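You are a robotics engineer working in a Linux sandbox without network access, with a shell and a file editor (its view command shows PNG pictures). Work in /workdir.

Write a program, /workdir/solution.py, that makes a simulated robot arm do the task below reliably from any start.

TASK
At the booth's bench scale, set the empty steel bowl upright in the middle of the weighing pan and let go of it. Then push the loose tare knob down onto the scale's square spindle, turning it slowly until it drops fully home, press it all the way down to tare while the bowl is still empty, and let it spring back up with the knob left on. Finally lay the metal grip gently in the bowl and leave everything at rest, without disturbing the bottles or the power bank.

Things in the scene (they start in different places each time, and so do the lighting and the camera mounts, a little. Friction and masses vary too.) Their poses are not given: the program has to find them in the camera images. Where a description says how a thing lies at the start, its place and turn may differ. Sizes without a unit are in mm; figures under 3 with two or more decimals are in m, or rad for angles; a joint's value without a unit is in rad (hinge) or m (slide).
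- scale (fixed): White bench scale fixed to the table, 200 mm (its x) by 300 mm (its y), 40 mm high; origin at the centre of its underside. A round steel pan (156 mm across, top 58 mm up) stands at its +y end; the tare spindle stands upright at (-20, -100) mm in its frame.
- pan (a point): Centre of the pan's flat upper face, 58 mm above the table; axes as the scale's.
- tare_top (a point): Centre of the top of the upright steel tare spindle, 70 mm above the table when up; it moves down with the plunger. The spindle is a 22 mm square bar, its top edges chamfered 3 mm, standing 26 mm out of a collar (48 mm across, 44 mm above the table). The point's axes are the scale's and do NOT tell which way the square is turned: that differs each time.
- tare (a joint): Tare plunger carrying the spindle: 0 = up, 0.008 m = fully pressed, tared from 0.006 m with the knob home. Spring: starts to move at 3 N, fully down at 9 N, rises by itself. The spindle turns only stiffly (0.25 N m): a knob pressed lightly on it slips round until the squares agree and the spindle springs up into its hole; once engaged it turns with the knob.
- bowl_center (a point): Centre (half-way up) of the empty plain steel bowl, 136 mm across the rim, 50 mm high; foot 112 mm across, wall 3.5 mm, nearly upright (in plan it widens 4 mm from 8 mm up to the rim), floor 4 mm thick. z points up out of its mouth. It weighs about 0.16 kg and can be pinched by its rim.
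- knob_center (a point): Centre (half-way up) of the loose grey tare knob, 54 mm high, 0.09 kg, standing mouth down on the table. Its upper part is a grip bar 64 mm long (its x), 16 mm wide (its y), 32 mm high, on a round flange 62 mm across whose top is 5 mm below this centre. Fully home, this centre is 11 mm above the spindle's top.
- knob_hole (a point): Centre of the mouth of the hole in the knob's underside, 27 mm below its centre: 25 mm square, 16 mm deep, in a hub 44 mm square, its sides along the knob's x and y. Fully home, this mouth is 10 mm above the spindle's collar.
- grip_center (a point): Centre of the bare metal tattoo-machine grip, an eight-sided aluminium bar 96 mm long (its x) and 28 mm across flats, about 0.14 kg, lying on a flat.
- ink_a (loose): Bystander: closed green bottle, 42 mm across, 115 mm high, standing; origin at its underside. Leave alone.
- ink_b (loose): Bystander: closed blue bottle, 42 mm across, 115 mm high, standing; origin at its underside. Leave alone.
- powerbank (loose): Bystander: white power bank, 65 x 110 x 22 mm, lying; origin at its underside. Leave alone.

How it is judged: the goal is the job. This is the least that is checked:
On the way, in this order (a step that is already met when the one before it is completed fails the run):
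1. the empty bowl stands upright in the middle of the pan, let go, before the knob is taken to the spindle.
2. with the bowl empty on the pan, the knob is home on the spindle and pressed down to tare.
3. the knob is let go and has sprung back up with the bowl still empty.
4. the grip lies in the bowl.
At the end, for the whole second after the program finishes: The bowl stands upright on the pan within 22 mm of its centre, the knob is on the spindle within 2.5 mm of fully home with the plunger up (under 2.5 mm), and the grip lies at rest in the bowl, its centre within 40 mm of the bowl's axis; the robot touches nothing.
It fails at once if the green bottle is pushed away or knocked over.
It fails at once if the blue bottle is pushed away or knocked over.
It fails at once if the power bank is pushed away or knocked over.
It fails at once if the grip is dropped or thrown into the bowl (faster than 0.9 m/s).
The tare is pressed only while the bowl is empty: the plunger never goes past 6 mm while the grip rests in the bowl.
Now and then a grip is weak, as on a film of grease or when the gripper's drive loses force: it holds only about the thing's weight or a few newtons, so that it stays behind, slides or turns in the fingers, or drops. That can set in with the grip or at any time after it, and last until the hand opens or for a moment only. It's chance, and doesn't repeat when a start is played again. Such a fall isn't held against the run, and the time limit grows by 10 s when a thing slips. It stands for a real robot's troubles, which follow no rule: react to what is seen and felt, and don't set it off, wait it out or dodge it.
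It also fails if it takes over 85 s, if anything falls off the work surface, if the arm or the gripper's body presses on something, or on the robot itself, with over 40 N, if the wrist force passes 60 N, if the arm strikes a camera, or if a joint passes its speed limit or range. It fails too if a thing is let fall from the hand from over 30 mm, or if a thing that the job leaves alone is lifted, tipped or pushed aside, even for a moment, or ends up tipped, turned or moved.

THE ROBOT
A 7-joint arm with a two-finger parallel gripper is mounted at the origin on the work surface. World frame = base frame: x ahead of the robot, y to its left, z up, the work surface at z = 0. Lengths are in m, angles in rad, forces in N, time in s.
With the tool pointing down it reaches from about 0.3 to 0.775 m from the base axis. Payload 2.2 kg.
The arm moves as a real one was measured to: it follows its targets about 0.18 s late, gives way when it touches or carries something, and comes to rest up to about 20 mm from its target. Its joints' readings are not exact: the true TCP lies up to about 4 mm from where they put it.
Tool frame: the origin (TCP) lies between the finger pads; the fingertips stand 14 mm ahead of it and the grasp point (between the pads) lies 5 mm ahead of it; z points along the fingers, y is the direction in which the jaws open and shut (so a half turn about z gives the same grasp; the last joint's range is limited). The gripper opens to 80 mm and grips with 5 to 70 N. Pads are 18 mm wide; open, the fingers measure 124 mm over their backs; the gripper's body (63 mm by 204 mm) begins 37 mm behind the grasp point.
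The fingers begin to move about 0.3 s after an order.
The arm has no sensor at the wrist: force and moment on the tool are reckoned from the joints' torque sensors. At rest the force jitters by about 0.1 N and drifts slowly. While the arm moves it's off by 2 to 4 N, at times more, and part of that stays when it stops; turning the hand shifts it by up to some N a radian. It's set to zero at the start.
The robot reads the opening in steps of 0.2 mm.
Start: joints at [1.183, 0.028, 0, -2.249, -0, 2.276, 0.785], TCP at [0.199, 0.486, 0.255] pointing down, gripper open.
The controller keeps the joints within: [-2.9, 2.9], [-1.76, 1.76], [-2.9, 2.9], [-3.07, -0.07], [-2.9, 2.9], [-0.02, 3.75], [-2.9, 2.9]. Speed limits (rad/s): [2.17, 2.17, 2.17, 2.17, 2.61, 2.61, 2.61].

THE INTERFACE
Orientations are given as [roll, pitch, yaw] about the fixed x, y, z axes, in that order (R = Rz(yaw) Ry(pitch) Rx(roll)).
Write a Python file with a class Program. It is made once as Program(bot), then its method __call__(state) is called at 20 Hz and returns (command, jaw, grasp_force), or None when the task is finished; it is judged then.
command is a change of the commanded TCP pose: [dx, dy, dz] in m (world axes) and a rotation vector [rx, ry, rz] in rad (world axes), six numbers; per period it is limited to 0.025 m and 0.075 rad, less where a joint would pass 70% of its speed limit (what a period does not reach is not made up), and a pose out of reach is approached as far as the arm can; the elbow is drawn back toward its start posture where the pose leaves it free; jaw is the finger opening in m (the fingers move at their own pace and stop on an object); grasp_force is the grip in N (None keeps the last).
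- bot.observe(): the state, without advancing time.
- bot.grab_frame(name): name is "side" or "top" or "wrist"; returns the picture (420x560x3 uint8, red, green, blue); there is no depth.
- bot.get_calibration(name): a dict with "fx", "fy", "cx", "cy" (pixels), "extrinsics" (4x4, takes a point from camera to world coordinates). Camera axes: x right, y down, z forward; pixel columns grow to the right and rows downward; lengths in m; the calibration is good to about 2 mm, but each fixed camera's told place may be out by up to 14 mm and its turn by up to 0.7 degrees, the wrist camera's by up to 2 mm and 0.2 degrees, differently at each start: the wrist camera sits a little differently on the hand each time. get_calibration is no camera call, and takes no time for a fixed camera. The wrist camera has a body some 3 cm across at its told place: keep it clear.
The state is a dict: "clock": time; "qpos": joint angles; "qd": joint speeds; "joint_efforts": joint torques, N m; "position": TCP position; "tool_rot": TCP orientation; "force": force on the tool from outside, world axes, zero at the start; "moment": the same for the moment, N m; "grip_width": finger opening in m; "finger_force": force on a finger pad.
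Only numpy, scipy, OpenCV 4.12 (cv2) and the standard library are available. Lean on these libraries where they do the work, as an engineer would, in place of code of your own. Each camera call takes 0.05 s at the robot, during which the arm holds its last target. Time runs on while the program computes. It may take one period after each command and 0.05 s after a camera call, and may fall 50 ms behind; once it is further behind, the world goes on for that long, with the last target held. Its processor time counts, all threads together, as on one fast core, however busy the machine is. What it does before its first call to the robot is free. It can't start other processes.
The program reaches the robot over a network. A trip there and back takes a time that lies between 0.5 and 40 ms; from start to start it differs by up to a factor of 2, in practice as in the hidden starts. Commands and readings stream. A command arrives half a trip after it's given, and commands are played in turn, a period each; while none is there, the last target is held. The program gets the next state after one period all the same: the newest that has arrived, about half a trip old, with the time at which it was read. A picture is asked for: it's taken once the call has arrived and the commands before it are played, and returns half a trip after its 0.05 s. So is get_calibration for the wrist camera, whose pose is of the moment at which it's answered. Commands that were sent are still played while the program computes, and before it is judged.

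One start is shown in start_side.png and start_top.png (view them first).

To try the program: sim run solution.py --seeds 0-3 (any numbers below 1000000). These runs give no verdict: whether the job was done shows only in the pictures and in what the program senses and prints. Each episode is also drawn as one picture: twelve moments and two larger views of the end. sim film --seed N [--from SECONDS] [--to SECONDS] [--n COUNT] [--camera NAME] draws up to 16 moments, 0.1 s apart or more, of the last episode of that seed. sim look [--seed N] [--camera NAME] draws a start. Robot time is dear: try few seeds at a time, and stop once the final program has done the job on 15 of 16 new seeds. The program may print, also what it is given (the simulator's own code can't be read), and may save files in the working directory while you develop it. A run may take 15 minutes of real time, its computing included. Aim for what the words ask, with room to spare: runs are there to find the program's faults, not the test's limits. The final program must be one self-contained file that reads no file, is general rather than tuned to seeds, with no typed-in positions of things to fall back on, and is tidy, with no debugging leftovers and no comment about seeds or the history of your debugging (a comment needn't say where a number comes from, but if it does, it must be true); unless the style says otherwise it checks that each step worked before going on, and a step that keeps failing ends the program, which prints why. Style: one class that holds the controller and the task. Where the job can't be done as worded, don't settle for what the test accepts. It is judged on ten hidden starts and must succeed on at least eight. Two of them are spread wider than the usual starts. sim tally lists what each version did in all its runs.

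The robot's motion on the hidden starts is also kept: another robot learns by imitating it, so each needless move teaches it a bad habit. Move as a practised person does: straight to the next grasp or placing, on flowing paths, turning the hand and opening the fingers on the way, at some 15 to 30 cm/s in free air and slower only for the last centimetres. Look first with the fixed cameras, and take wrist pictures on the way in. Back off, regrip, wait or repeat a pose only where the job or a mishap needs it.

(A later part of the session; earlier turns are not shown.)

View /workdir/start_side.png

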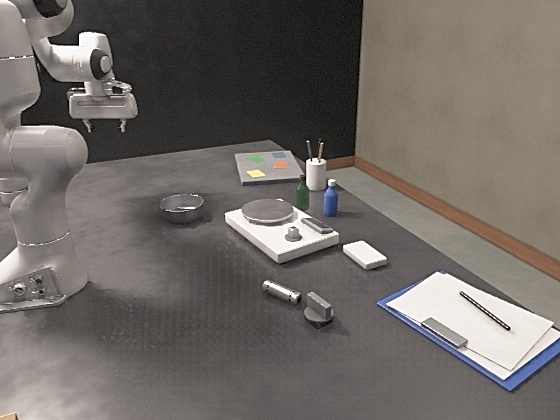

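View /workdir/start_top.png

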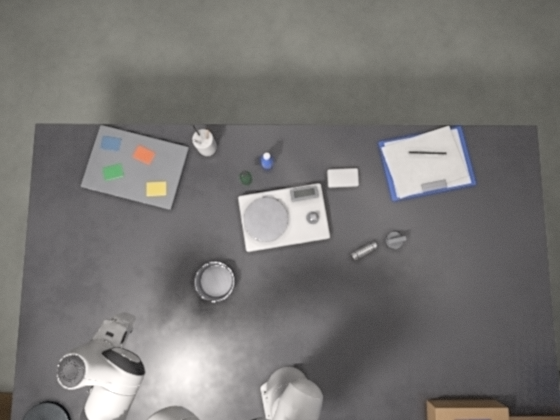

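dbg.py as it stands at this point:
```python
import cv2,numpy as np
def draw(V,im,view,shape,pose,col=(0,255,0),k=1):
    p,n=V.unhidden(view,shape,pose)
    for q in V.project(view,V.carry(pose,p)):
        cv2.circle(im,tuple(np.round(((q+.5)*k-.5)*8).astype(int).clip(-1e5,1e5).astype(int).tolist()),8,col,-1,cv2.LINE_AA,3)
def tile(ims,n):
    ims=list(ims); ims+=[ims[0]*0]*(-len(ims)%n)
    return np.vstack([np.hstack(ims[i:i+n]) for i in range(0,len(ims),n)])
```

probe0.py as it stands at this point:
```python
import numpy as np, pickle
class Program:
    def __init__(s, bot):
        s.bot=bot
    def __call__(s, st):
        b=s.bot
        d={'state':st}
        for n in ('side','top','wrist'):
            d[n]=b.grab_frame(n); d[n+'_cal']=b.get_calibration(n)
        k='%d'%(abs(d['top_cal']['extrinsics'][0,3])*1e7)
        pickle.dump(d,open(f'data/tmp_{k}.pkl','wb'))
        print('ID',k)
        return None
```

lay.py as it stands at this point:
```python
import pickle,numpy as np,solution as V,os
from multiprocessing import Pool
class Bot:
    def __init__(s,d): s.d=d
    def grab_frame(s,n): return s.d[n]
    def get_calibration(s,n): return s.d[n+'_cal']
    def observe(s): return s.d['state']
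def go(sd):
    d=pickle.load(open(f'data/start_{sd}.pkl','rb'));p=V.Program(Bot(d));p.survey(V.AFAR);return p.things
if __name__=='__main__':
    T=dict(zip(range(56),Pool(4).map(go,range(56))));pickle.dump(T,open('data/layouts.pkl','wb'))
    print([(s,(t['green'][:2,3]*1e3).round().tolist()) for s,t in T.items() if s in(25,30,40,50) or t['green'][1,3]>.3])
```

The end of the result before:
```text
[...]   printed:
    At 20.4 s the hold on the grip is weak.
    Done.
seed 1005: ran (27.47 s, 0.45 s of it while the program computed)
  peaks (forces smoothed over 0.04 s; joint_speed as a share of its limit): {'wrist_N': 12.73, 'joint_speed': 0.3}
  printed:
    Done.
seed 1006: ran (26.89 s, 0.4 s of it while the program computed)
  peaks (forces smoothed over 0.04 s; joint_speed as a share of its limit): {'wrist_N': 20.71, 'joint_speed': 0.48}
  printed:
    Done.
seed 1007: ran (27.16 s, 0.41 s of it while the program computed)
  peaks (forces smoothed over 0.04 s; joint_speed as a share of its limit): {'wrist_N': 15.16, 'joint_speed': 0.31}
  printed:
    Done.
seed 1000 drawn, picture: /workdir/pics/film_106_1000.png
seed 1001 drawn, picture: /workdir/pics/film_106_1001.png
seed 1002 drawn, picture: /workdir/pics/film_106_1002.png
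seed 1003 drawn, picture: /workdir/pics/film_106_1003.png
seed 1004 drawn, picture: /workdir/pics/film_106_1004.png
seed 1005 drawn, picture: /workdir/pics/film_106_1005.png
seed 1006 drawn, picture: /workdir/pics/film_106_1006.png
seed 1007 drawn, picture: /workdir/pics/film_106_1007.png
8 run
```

```bash
cd /workdir && cat > ends.py <<'E'
import sys,cv2,glob,numpy as np
from dbg import tile
ims=[]
for p in sys.argv[1:]:
    im=cv2.imread(p);w=im[675:,:600];t=cv2.resize(im[675:,600:][130:330,170:437],(600,450),interpolation=cv2.INTER_CUBIC);s=cv2.resize(im[450:675,900:][50:185,70:250],(600,450),interpolation=cv2.INTER_CUBIC)
    o=cv2.resize(np.hstack([w,t,s]),None,fx=.55,fy=.55,interpolation=cv2.INTER_AREA);cv2.putText(o,p[-8:-4],(5,40),0,.7,(0,255,255),2);ims.append(o)
cv2.imwrite('pics/e.png',np.vstack([np.hstack(ims[i:i+2]) for i in range(0,len(ims),2)]))
E
python3 ends.py pics/film_106_100?.png
```

View /workdir/pics/e.png

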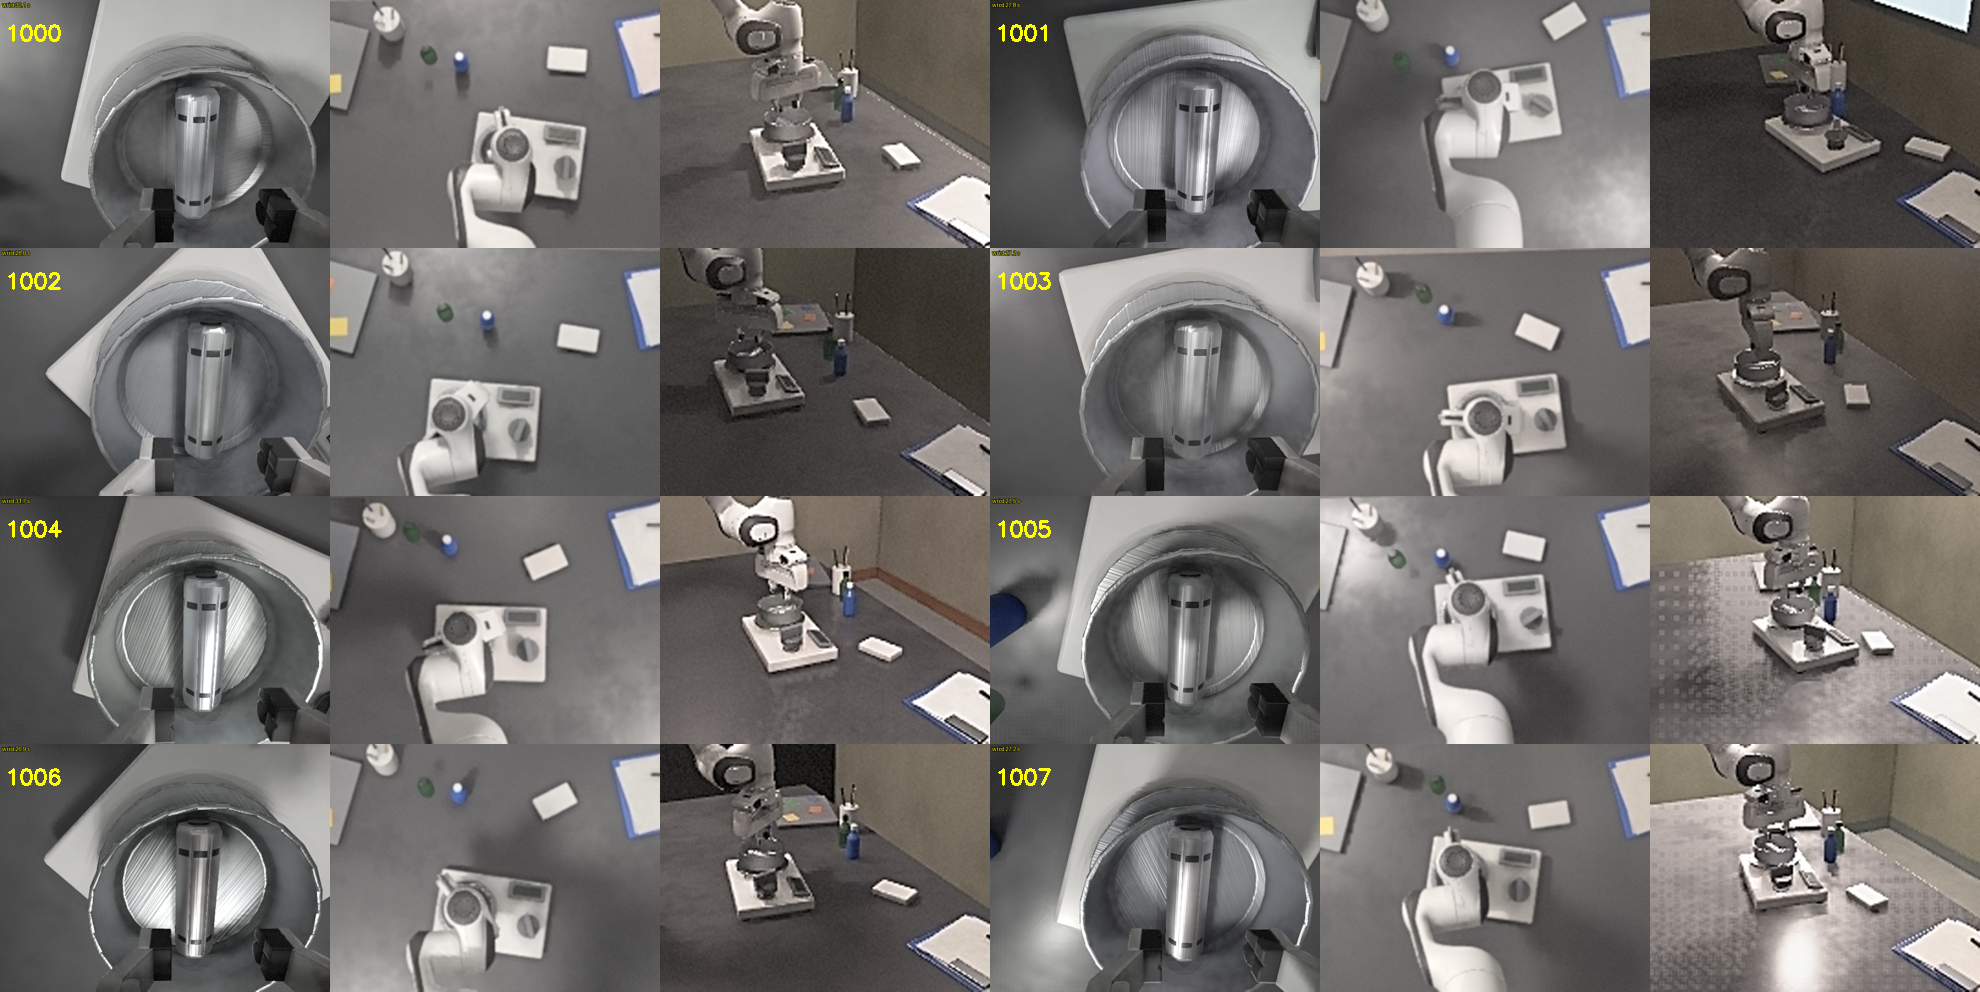

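```bash
cd /workdir && sim run solution.py --seeds 1008-1015 | tee last.log | grep -v printed; python3 ends.py $(grep -o '/workdir/pics/film[^ ]*png' last.log); sim tally | tail -14
```

View /workdir/pics/e.png

```text
seed 1008: ran (2.02 s, 0.58 s of it while the program computed)
  peaks (forces smoothed over 0.04 s; joint_speed as a share of its limit): {'wrist_N': 0.04, 'joint_speed': 0.0}
    Giving up: the fixed cameras do not show the grip
seed 1009: ran (27.66 s, 0.38 s of it while the program computed)
  peaks (forces smoothed over 0.04 s; joint_speed as a share of its limit): {'wrist_N': 12.97, 'joint_speed': 0.31}
    Done.
seed 1010: ran (27.94 s, 0.47 s of it while the program computed)
  peaks (forces smoothed over 0.04 s; joint_speed as a share of its limit): {'wrist_N': 15.87, 'joint_speed': 0.35}
    Done.
seed 1011: ran (31.55 s, 0.46 s of it while the program computed)
  peaks (forces smoothed over 0.04 s; joint_speed as a share of its limit): {'wrist_N': 15.59, 'joint_speed': 0.29}
    At 12.2 s the hold on the knob is weak.
    Done.
seed 1012: ran (26.57 s, 0.45 s of it while the program computed)
  peaks (forces smoothed over 0.04 s; joint_speed as a share of its limit): {'wrist_N': 15.23, 'joint_speed': 0.38}
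    Done.
seed 1013: ran (27.63 s, 0.42 s of it while the program computed)
  peaks (forces smoothed over 0.04 s; joint_speed as a share of its limit): {'wrist_N': 14.3, 'joint_speed': 0.35}
    Done.
seed 1014: ran (32.13 s, 0.53 s of it while the program computed)
  peaks (forces smoothed over 0.04 s; joint_speed as a share of its limit): {'wrist_N': 14.95, 'joint_speed': 0.45}
    At 12.2 s the hold on the knob is weak.
    Done.
seed 1015: ran (28.02 s, 0.46 s of it while the program computed)
  peaks (forces smoothed over 0.04 s; joint_speed as a share of its limit): {'wrist_N': 15.18, 'joint_speed': 0.32}
    Done.
seed 1009 drawn, picture: /workdir/pics/film_114_1009.png
seed 1010 drawn, picture: /workdir/pics/film_114_1010.png
seed 1011 drawn, picture: /workdir/pics/film_114_1011.png
seed 1012 drawn, picture: /workdir/pics/film_114_1012.png
seed 1013 drawn, picture: /workdir/pics/film_114_1013.png
seed 1014 drawn, picture: /workdir/pics/film_114_1014.png
seed 1015 drawn, picture: /workdir/pics/film_114_1015.png
8 run
versions 1-3: 59 runs
version 4, dev.py: 1 runs, on seeds 0; peak wrist force 3 N, highest fall 0 mm, largest shift of a thing to be left alone 0 mm
version 5, dev.py: 1 runs, on seeds 0; peak wrist force 3 N, highest fall 0 mm, largest shift of a thing to be left alone 0 mm
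version 6, dev.py: 1 runs, on seeds 0; peak wrist force 3 N, highest fall 0 mm, largest shift of a thing to be left alone 0 mm
version 7, dev.py: 1 runs, on seeds 0; peak wrist force 16 N, highest fall 0 mm, largest shift of a thing to be left alone 0 mm
version 8, dev.py: 4 runs, on seeds 1-4; peak wrist force 19 N, highest fall 0 mm, largest shift of a thing to be left alone 0 mm
version 9, dev.py: 8 runs, on seeds 3-10; peak wrist force 23 N, highest fall 0 mm, largest shift of a thing to be left alone 0 mm
version 10, dev.py: 6 runs, on seeds 13-15,20-21,23; peak wrist force 14 N, highest fall 0 mm, largest shift of a thing to be left alone 0 mm
version 11, dev.py: 3 runs, on seeds 16-18; peak wrist force 27 N, highest fall 96 mm, largest shift of a thing to be left alone 0 mm
version 12, dev.py: 4 runs, on seeds 11-12,19,22; peak wrist force 32 N, highest fall 54 mm, largest shift of a thing to be left alone 0 mm
version 13, dev.py: 4 runs, on seeds 11-12,19,22; peak wrist force 34 N, highest fall 54 mm, largest shift of a thing to be left alone 0 mm
version 14, dev.py: 6 runs, on seeds 29-30,36,46-47,51; peak wrist force 15 N, highest fall 0 mm, largest shift of a thing to be left alone 0 mm
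version 15, solution.py as it stands: 16 runs, on seeds 1000-1015; peak wrist force 21 N, highest fall 0 mm, largest shift of a thing to be left alone 0 mm
Traceback (most recent call last):
  File "/workdir/ends.py", line 7, in <module>
    cv2.imwrite('pics/e.png',np.vstack([np.hstack(ims[i:i+2]) for i in range(0,len(ims),2)]))
                             ~~~~~~~~~^^^^^^^^^^^^^^^^^^^^^^^^^^^^^^^^^^^^^^^^^^^^^^^^^^^^^^
ValueError: all the input array dimensions except for the concatenation axis must match exactly, but along dimension 1, the array at index 0 has size 1980 and the array at index 3 has size 990
```

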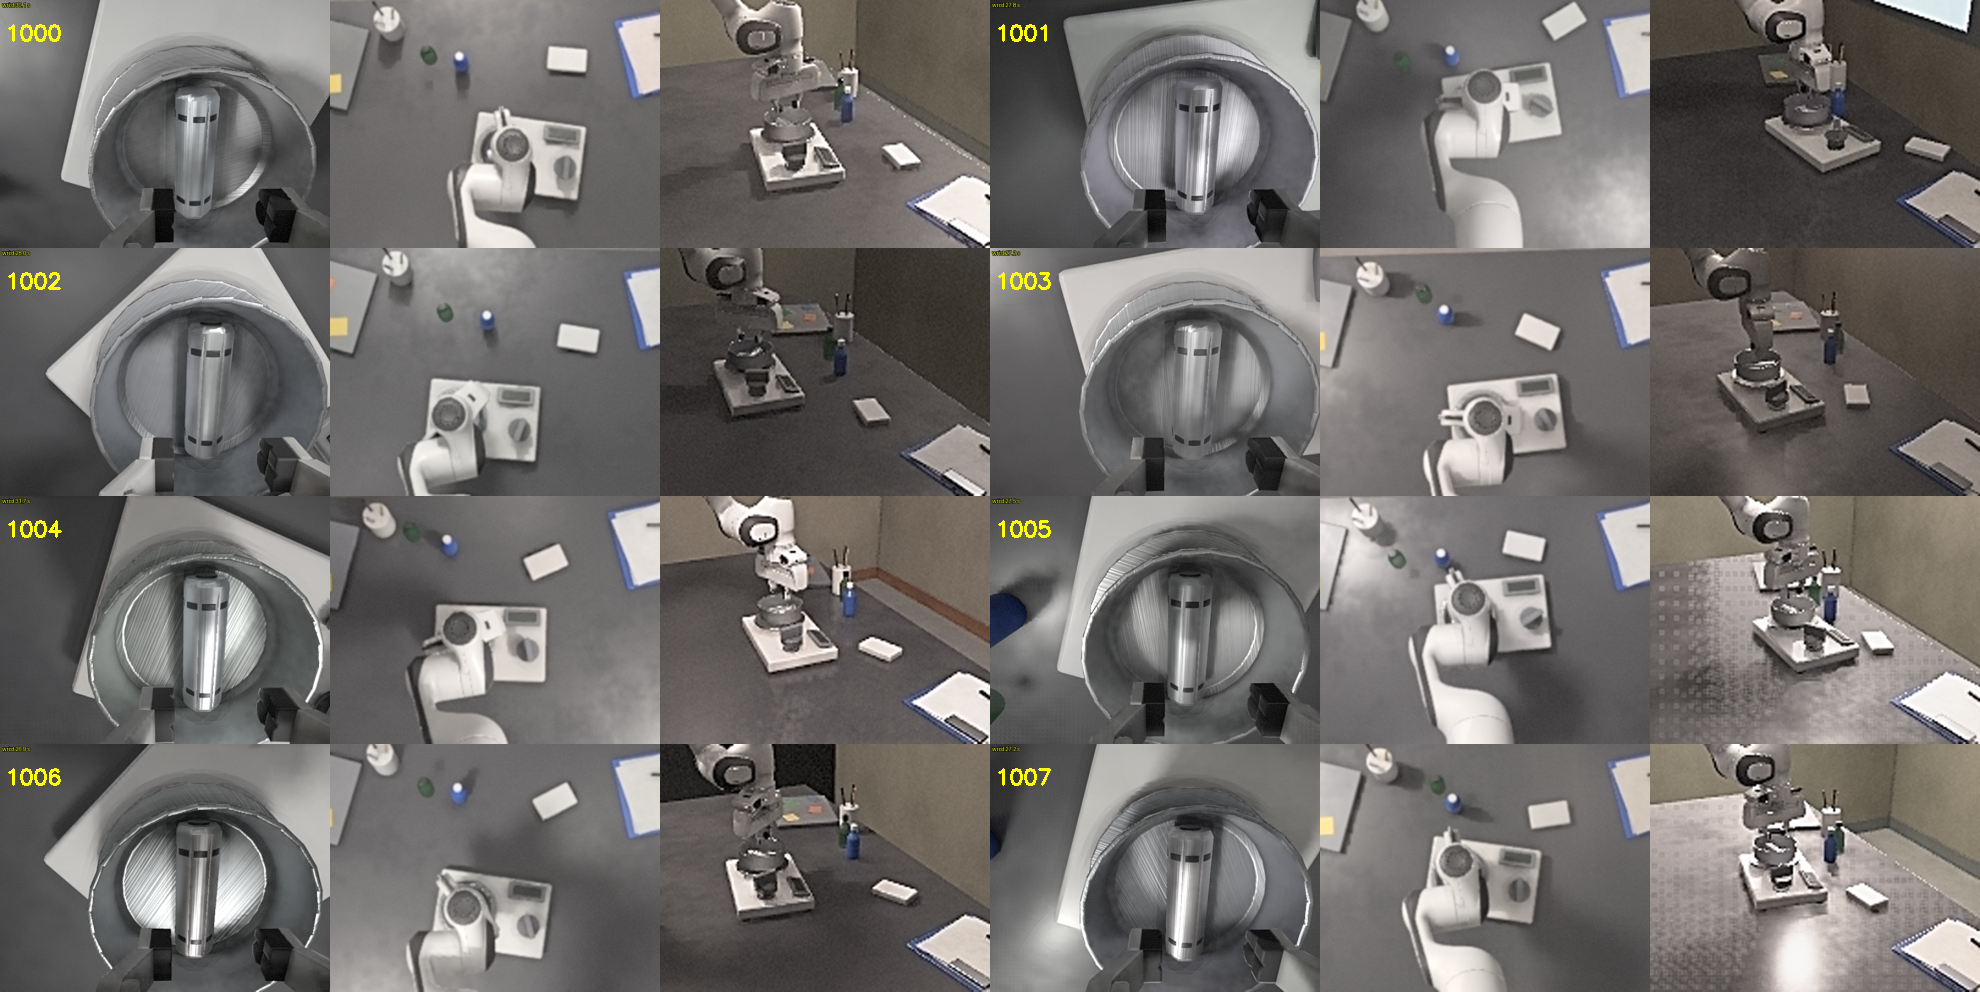

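```bash
cd /workdir && python3 ends.py $(grep -o '/workdir/pics/film[^ ]*png' last.log) pics/film_114_1015.png; sim run probe0.py --seeds 1008 > probe.log; mv data/tmp_$(grep -o 'ID [0-9]*' probe.log | cut -c4-).pkl data/start_1008.pkl; cat > cand.py <<'E'
import pickle,numpy as np,solution as V,sys,cv2
from lay import Bot
from multiprocessing import Pool
def go(sd):
    d=pickle.load(open(f'data/start_{sd}.pkl','rb'));p=V.Program(Bot(d));L=[];pol=V.polish
    def polish(view,shape,pose,radius,swing,step,most=150):
        r=pol(view,shape,pose,radius,swing,step,most);L.append((shape,radius,r));return r
    V.polish=polish
    try:p.survey(V.AFAR)
    except RuntimeError as e:pass
    V.polish=pol;out={}
    for n in('bowl','knob','grip'):
        top=[r for s,rad,r in L if s is V.AFAR[n][0] and rad==.02];side=[r for s,rad,r in L if s is V.AFAR[n][0] and rad==.024]
        out[n]=sorted([(a[0]+b[0],a[0],b[0],*a[1][:2,3]) for a,b in zip(top,side)],reverse=True)
    return out
if __name__=='__main__':
    S=[1008]+list(range(56));R=dict(zip(S,Pool(4).map(go,S)))
    np.set_printoptions(precision=2,suppress=True)
    for n in R[1008]: print(n,np.array(R[1008][n]))
    for n in R[1008]:
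        rows=[]
        for s in S:
            c=R[s][n];o=[x for x in c if np.hypot(x[3]-c[0][3],x[4]-c[0][4])>.04]
            rows.append((round(c[0][0],2),round(o[0][0],2) if o else 0,s))
        print(n,'lowest',[tuple(map(float,r)) for r in sorted(rows)[:6]],'\n  margin',[tuple(map(float,r)) for r in sorted(rows,key=lambda r:r[0]-r[1])[:6]])
    d=pickle.load(open('data/start_1008.pkl','rb'));cv2.imwrite('pics/s.png',cv2.resize(np.hstack([d['top'],d['side']])[...,::-1],None,fx=1.7,fy=1.7,interpolation=cv2.INTER_CUBIC))
E
python3 cand.py
```

View /workdir/pics/e.png

View /workdir/pics/s.png

```text
bowl [[ 1.44  0.73  0.71  0.43  0.32]
 [ 1.44  0.73  0.71  0.43  0.32]
 [ 0.5   0.38  0.11  0.74 -0.21]]
knob [[ 1.32  0.61  0.71  0.5  -0.28]
 [ 0.88  0.51  0.37  0.46 -0.45]
 [ 0.87  0.49  0.38  0.46 -0.45]
 [ 0.69  0.14  0.56  0.46  0.39]
 [ 0.65  0.03  0.61  0.71 -0.2 ]
 [ 0.5   0.04  0.46  0.41  0.25]]
grip [[ 1.3   0.71  0.59  0.46 -0.45]
 [ 0.53  0.5   0.03  0.21  0.56]
 [ 0.47  0.4   0.07  0.16  0.71]]
bowl lowest [(1.0399999618530273, 0.5, 54.0), (1.100000023841858, 0.5600000023841858, 35.0), (1.1100000143051147, 0.44999998807907104, 45.0), (1.1699999570846558, 0.0, 6.0), (1.1699999570846558, 0.550000011920929, 10.0), (1.190000057220459, 0.5099999904632568, 1.0)] 
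  margin [(1.0399999618530273, 0.5, 54.0), (1.100000023841858, 0.5600000023841858, 35.0), (1.1699999570846558, 0.550000011920929, 10.0), (1.2899999618530273, 0.6499999761581421, 33.0), (1.1100000143051147, 0.44999998807907104, 45.0), (1.2799999713897705, 0.6000000238418579, 26.0)]
knob lowest [(1.2300000190734863, 0.9200000166893005, 15.0), (1.2400000095367432, 0.8600000143051147, 14.0), (1.2599999904632568, 0.8100000023841858, 53.0), (1.309999942779541, 0.6100000143051147, 6.0), (1.3200000524520874, 0.8799999952316284, 1008.0), (1.3300000429153442, 0.7400000095367432, 52.0)] 
  margin [(1.2300000190734863, 0.9200000166893005, 15.0), (1.2400000095367432, 0.8600000143051147, 14.0), (1.3200000524520874, 0.8799999952316284, 1008.0), (1.2599999904632568, 0.8100000023841858, 53.0), (1.350000023841858, 0.8600000143051147, 25.0), (1.3799999952316284, 0.8799999952316284, 46.0)]
grip lowest [(1.190000057220459, 0.5699999928474426, 16.0), (1.190000057220459, 0.5899999737739563, 17.0), (1.190000057220459, 0.9399999976158142, 34.0), (1.2000000476837158, 0.5099999904632568, 12.0), (1.2000000476837158, 0.8999999761581421, 3.0), (1.2100000381469727, 0.5199999809265137, 19.0)] 
  margin [(1.25, 1.1299999952316284, 27.0), (1.2300000190734863, 1.0800000429153442, 42.0), (1.2200000286102295, 1.0399999618530273, 48.0), (1.2100000381469727, 1.0099999904632568, 44.0), (1.2799999713897705, 1.059999942779541, 7.0), (1.190000057220459, 0.9399999976158142, 34.0)]
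```

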